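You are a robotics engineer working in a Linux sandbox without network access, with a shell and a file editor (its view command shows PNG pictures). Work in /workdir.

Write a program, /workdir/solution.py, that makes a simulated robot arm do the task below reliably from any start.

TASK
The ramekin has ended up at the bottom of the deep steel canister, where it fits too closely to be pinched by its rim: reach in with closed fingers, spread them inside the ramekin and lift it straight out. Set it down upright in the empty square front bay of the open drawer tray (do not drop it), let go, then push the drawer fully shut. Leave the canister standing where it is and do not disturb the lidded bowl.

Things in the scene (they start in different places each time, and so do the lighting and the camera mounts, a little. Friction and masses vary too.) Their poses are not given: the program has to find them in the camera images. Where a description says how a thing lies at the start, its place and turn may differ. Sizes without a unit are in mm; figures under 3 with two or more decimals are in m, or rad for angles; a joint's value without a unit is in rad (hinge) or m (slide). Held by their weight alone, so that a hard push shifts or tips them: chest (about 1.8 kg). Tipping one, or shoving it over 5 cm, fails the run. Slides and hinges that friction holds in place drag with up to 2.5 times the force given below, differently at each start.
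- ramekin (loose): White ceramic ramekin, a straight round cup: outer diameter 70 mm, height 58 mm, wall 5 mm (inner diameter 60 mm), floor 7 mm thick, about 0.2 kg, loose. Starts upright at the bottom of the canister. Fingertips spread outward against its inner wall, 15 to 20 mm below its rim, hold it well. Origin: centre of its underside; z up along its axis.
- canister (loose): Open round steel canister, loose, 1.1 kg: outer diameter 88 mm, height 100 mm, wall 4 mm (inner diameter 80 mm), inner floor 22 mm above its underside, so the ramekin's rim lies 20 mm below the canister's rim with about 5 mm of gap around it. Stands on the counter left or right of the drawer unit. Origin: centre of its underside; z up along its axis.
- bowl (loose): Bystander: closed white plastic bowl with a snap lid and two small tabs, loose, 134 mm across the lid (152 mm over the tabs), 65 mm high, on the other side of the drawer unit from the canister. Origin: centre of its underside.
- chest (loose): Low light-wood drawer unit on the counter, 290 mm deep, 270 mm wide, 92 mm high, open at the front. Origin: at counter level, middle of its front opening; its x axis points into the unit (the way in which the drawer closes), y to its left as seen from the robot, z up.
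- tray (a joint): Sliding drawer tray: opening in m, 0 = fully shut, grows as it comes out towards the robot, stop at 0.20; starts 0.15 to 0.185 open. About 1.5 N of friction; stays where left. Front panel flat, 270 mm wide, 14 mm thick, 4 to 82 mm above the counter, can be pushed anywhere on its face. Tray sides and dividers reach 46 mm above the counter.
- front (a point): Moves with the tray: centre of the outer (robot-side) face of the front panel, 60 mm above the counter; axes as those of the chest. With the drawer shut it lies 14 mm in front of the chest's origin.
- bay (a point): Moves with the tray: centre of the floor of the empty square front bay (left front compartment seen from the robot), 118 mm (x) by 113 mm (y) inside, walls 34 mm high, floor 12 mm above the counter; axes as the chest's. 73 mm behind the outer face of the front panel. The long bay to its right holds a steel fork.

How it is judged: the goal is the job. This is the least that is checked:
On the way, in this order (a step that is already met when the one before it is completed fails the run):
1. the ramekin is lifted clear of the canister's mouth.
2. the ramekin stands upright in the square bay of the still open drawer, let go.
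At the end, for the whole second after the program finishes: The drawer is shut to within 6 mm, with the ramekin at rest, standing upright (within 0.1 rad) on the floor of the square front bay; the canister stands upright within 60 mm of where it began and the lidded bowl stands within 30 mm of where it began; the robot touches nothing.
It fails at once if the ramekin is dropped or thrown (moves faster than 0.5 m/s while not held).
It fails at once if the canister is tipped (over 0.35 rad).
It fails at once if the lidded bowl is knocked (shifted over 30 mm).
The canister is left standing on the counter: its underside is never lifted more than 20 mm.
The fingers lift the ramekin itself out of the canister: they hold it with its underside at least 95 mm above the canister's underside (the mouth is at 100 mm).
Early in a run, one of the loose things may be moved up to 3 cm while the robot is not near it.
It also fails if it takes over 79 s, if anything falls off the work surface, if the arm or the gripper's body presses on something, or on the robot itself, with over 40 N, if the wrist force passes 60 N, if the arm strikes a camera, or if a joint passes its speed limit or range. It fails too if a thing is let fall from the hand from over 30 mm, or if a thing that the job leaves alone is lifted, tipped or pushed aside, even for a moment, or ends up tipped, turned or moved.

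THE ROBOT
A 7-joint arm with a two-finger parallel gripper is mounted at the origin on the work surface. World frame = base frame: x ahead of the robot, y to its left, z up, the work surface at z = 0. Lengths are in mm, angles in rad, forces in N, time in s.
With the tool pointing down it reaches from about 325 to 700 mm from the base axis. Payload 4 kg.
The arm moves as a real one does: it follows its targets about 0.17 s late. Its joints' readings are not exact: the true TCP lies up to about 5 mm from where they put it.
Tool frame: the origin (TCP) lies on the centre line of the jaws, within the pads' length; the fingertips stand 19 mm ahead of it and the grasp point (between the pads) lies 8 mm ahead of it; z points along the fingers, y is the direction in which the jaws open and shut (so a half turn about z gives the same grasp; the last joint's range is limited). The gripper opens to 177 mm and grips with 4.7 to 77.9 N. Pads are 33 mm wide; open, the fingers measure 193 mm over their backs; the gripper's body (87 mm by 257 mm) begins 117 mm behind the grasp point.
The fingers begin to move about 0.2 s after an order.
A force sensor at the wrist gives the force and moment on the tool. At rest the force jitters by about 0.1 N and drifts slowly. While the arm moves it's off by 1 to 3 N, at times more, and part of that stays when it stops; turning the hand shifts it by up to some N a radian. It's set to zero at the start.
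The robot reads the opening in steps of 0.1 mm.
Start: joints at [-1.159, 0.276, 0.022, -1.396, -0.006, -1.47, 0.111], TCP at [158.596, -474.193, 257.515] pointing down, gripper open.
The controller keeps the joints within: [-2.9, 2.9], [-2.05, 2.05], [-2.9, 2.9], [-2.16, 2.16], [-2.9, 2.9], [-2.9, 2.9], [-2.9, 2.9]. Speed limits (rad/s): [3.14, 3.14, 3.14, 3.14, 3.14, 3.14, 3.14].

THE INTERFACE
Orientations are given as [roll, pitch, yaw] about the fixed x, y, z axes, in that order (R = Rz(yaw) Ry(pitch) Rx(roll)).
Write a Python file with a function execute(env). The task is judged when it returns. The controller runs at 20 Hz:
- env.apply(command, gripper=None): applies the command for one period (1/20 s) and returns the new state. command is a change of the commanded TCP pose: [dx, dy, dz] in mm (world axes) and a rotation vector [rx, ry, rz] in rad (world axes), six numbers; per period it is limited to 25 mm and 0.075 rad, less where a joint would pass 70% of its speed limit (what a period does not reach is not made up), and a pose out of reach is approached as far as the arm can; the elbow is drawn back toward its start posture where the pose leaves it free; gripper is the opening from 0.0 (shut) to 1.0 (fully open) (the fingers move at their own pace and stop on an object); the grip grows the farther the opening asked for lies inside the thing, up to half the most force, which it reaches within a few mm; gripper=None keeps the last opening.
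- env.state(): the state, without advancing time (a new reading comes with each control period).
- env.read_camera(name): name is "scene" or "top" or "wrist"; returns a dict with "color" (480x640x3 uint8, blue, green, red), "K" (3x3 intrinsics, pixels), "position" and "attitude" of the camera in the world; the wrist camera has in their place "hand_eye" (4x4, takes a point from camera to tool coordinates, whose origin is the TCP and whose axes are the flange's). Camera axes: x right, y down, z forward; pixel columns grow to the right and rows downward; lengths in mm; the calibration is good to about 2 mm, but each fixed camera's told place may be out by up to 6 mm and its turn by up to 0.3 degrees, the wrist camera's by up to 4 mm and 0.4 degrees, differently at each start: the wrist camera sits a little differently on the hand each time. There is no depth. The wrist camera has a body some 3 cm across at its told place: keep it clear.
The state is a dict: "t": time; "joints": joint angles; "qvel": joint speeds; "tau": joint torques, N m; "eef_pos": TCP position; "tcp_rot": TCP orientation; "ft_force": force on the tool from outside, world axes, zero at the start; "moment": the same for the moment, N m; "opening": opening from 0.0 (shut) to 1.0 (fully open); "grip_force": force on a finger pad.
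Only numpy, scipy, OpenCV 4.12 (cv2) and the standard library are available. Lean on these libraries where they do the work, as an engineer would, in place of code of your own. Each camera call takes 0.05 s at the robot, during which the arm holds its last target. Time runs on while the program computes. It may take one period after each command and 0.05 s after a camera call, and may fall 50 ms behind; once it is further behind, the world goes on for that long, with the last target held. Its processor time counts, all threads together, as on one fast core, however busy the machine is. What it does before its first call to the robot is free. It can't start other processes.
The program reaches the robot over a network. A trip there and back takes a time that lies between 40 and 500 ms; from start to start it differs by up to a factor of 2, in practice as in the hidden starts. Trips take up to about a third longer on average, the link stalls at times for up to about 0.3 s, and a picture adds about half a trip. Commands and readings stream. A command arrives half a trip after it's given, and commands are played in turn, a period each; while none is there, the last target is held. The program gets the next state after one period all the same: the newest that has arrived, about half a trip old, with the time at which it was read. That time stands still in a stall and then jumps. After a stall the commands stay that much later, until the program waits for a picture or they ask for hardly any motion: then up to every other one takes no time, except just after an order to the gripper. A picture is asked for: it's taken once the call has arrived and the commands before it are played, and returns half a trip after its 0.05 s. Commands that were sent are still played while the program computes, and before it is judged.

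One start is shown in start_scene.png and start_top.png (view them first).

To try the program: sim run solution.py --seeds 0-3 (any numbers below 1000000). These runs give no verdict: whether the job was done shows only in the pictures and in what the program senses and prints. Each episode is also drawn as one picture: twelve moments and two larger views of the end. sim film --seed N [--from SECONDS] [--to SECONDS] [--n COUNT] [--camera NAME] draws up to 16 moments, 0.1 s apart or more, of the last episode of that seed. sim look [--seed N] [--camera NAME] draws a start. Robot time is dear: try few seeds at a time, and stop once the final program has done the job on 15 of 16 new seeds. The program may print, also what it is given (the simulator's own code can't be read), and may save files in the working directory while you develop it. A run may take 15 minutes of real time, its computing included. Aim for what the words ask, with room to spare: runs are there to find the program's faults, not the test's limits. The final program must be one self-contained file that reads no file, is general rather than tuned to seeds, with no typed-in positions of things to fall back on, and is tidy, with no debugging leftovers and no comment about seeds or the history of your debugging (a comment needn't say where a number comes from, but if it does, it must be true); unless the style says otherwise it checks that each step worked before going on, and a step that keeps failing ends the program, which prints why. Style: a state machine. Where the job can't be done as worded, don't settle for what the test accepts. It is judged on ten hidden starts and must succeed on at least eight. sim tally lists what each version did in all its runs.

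View /workdir/start_scene.png

View /workdir/start_top.png

```bash
cd /workdir; ls -la; sim --help; sim run --help; sim look --help; sim film --help; nproc; python3 -V
```

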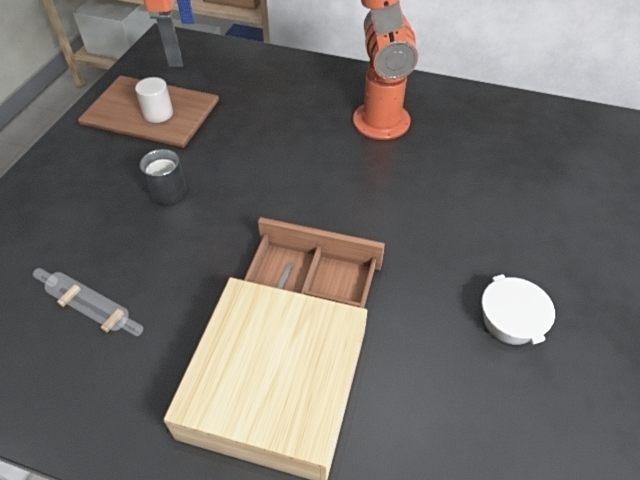

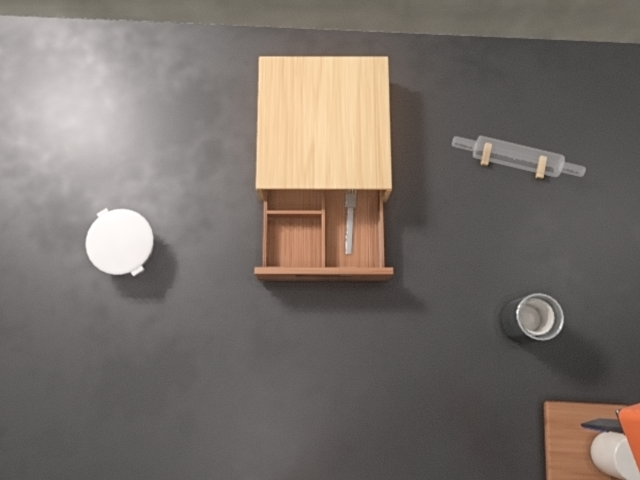

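```text
total 712
drwxr-xr-x  3 agent agent   4096 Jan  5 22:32 .
drwxr-xr-x 23 root  root    4096 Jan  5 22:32 ..
drwxr-xr-x  2 agent agent   4096 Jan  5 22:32 pics
-rw-r--r--  1 agent agent 374550 Jan  1  1970 start_scene.png
-rw-r--r--  1 agent agent 338202 Jan  1  1970 start_top.png
usage: sim [-h] {run,look,film,tally} ...

positional arguments:
  {run,look,film,tally}

options:
  -h, --help            show this help message and exit
usage: sim run [-h] [--seeds SEEDS] [--film] program

positional arguments:
  program

options:
  -h, --help     show this help message and exit
  --seeds SEEDS
  --film
usage: sim look [-h] [--seed SEED] [--camera CAMERA]

options:
  -h, --help       show this help message and exit
  --seed SEED
  --camera CAMERA
usage: sim film [-h] [--seed SEED] [--from START] [--to STOP] [--n N]
                [--camera CAMERA]

options:
  -h, --help       show this help message and exit
  --seed SEED
  --from START
  --to STOP
  --n N
  --camera CAMERA
4
Python 3.13.15
```

```bash
cd /workdir; for s in 1 2; do sim look --seed $s; done; sim look --seed 1 --camera wrist; sim look --seed 3 --camera top; ls -la pics; sim tally
```

```text
picture: /workdir/pics/look_1.png
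picture: /workdir/pics/look_2.png
picture: /workdir/pics/look_3.png
picture: /workdir/pics/look_4.png
total 1448
drwxr-xr-x 2 agent agent   4096 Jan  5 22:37 .
drwxr-xr-x 3 agent agent   4096 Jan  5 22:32 ..
-rw-r--r-- 1 agent agent 370018 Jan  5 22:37 look_1.png
-rw-r--r-- 1 agent agent 385030 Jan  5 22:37 look_2.png
-rw-r--r-- 1 agent agent 367652 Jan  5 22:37 look_3.png
-rw-r--r-- 1 agent agent 342727 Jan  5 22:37 look_4.png
no runs yet
```

```bash
cd /workdir; for s in 0 1 2 3 4 5 6 7 8 9 10 11; do sim look --seed $s --camera top; done >/dev/null; python3 -c "
import cv2,numpy as np
im=[cv2.imread(f'pics/look_{i}.png') for i in range(5,17)]
print(im[0].shape)
cv2.imwrite('m.png',np.vstack([np.hstack(im[i:i+3]) for i in range(0,12,3)]))
cv2.imwrite('m2.png',np.hstack([cv2.imread(f'pics/look_{i}.png') for i in (1,2,3)]))"
```

View /workdir/m.png

View /workdir/m2.png

```text
(480, 640, 3)
```

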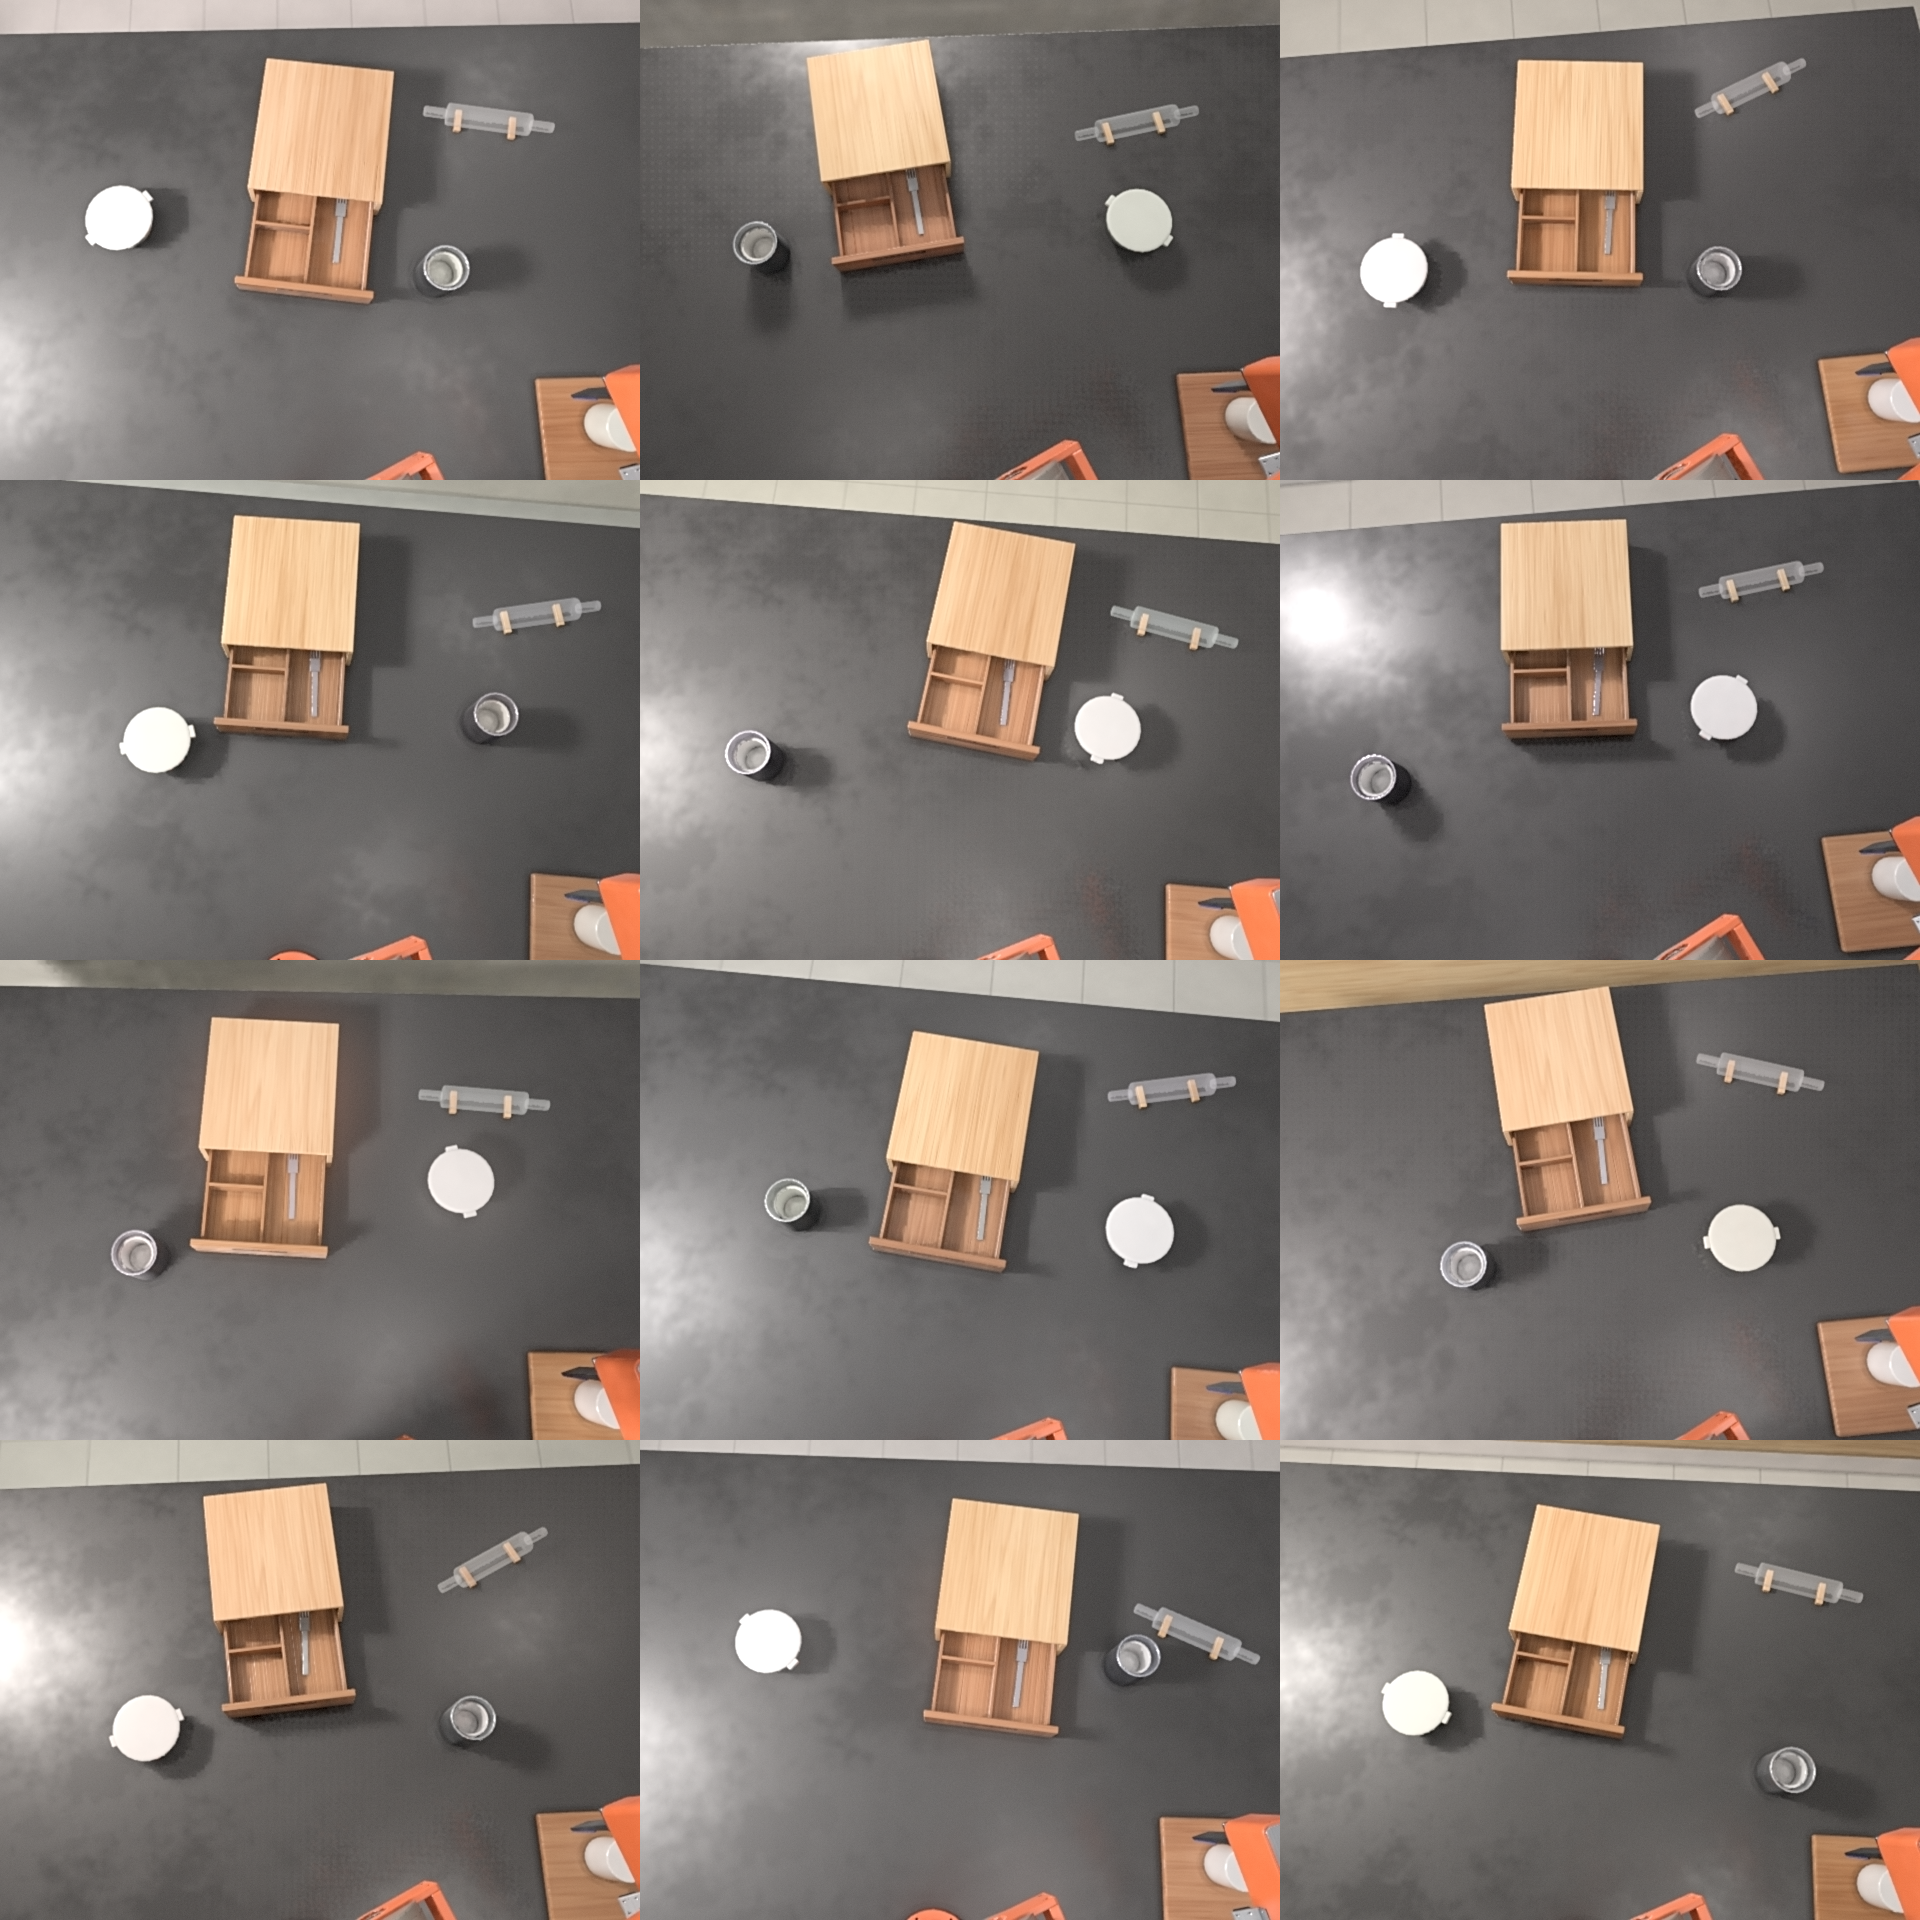

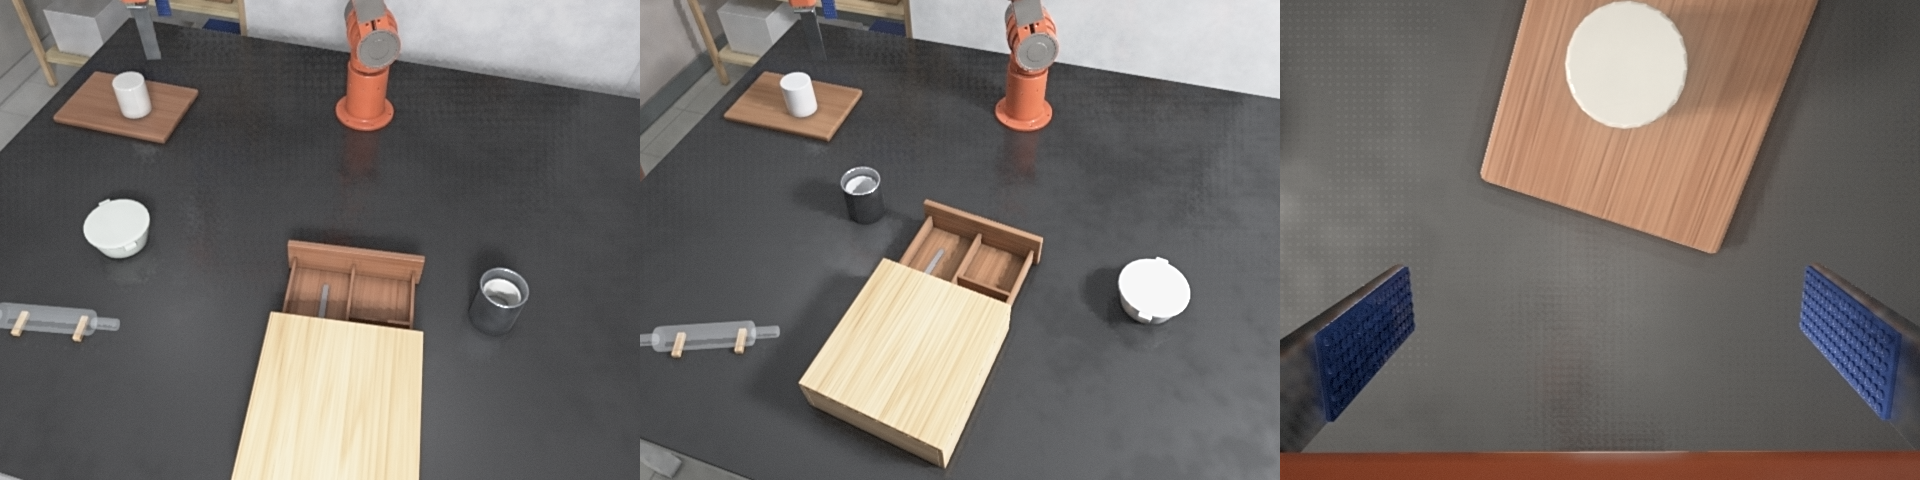

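```bash
cd /workdir; mkdir -p data; cat > grab.py <<'E'
import pickle,time,os,numpy as np
def execute(env):
    d={}
    for n in ('top','scene','wrist'):
        d[n]=env.read_camera(n); print(n,env.state()['t'])
    d['s']=env.state()
    np.set_printoptions(precision=3,suppress=True)
    k=int(abs(d['top']['position'][0])*1000)
    for n in ('top','scene','wrist'): print({a:np.round(b,3).tolist() for a,b in d[n].items() if a!='color'})
    print(d['s'])
    pickle.dump(d,open(f'data/start_{k}.pkl','wb'));print(k)
E
sim run grab.py --seeds 0-1; sim run grab.py --seeds 2-11 | grep -E '^\s*[0-9]+$|seed'; ls data
```

```text
seed 0: ran (1.93 s)
  peaks (forces smoothed over 0.04 s; joint_speed as a share of its limit): {'wrist_N': 0.59, 'joint_speed': 0.0}
  printed:
    top 0.1583
    scene 0.375
    wrist 0.5833
    {'K': [[571.79, 0.0, 308.3], [0.0, 571.79, 247.183], [0.0, 0.0, 1.0]], 'position': [276.66, -9.946, 1177.925], 'attitude': [-2.91, 0.002, -1.595]}
    {'K': [[540.252, 0.0, 315.307], [0.0, 540.252, 245.134], [0.0, 0.0, 1.0]], 'position': [1184.308, 214.351, 950.893], 'attitude': [-2.481, -0.007, 1.889]}
    {'K': [[514.558, 0.0, 326.159], [0.0, 514.558, 236.377], [0.0, 0.0, 1.0]], 'hand_eye': [[-0.001, -0.971, -0.237, 81.344], [1.0, -0.001, -0.001, -3.954], [0.001, -0.237, 0.971, -204.809], [0.0, 0.0, 0.0, 1.0]]}
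    {'t': 0.5833, 'joints': array([-1.158,  0.28 ,  0.026, -1.4  , -0.004, -1.468,  0.112]), 'qvel': array([ 0.   ,  0.003,  0.001, -0.001, -0.001, -0.001, -0.002]), 'tau': array([ -0.03 , -21.564,  -0.938,  11.6  ,  -1.027,  -0.029,   0.023]), 'eef_pos': array([ 161.181, -472.622,  253.792]), 'tcp_rot': array([-3.139,  0.006, -1.244]), 'ft_force': array([-0.314, -0.216, -0.671]), 'moment': array([-0.006,  0.011, -0.003]), 'grip_force': 0.0, 'opening': 0.9998534385569335}
    276659
seed 1: ran (2.02 s)
  peaks (forces smoothed over 0.04 s; joint_speed as a share of its limit): {'wrist_N': 0.59, 'joint_speed': 0.0}
  printed:
    top 0.1833
    scene 0.4167
    wrist 0.6583
    {'K': [[571.79, 0.0, 308.3], [0.0, 571.79, 247.183], [0.0, 0.0, 1.0]], 'position': [258.265, 0.308, 1199.637], 'attitude': [-2.904, 0.009, -1.609]}
    {'K': [[540.252, 0.0, 315.307], [0.0, 540.252, 245.134], [0.0, 0.0, 1.0]], 'position': [1187.51, 190.681, 914.077], 'attitude': [-2.468, -0.005, 1.847]}
    {'K': [[514.558, 0.0, 326.159], [0.0, 514.558, 236.377], [0.0, 0.0, 1.0]], 'hand_eye': [[-0.001, -0.971, -0.237, 81.344], [1.0, -0.001, -0.001, -3.953], [0.001, -0.237, 0.971, -204.813], [0.0, 0.0, 0.0, 1.0]]}
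    {'t': 0.6583, 'joints': array([-1.158,  0.28 ,  0.026, -1.4  , -0.004, -1.468,  0.112]), 'qvel': array([ 0.002, -0.001, -0.001,  0.   ,  0.   ,  0.001,  0.003]), 'tau': array([ -0.028, -21.582,  -0.975,  11.597,  -1.002,  -0.058,   0.016]), 'eef_pos': array([ 161.181, -472.62 ,  253.798]), 'tcp_rot': array([-3.139,  0.006, -1.244]), 'ft_force': array([ 0.147,  0.158, -0.537]), 'moment': array([-0.008,  0.004, -0.002]), 'grip_force': 0.0, 'opening': 0.9998534385569335}
    258265
2 run
seed 2: ran (2.01 s)
    269531
seed 3: ran (1.99 s)
    283612
seed 4: ran (1.93 s)
    260813
seed 5: ran (1.84 s)
    270034
seed 6: ran (2.03 s)
    296908
seed 7: ran (1.89 s)
    257360
seed 8: ran (1.89 s)
    289581
seed 9: ran (1.81 s)
    269519
seed 10: ran (1.85 s)
    296032
seed 11: ran (2.08 s)
    266115
start_257360.pkl
start_258265.pkl
start_260813.pkl
start_266115.pkl
start_269519.pkl
start_269531.pkl
start_270034.pkl
start_276659.pkl
start_283612.pkl
start_289581.pkl
start_296032.pkl
start_296908.pkl
```

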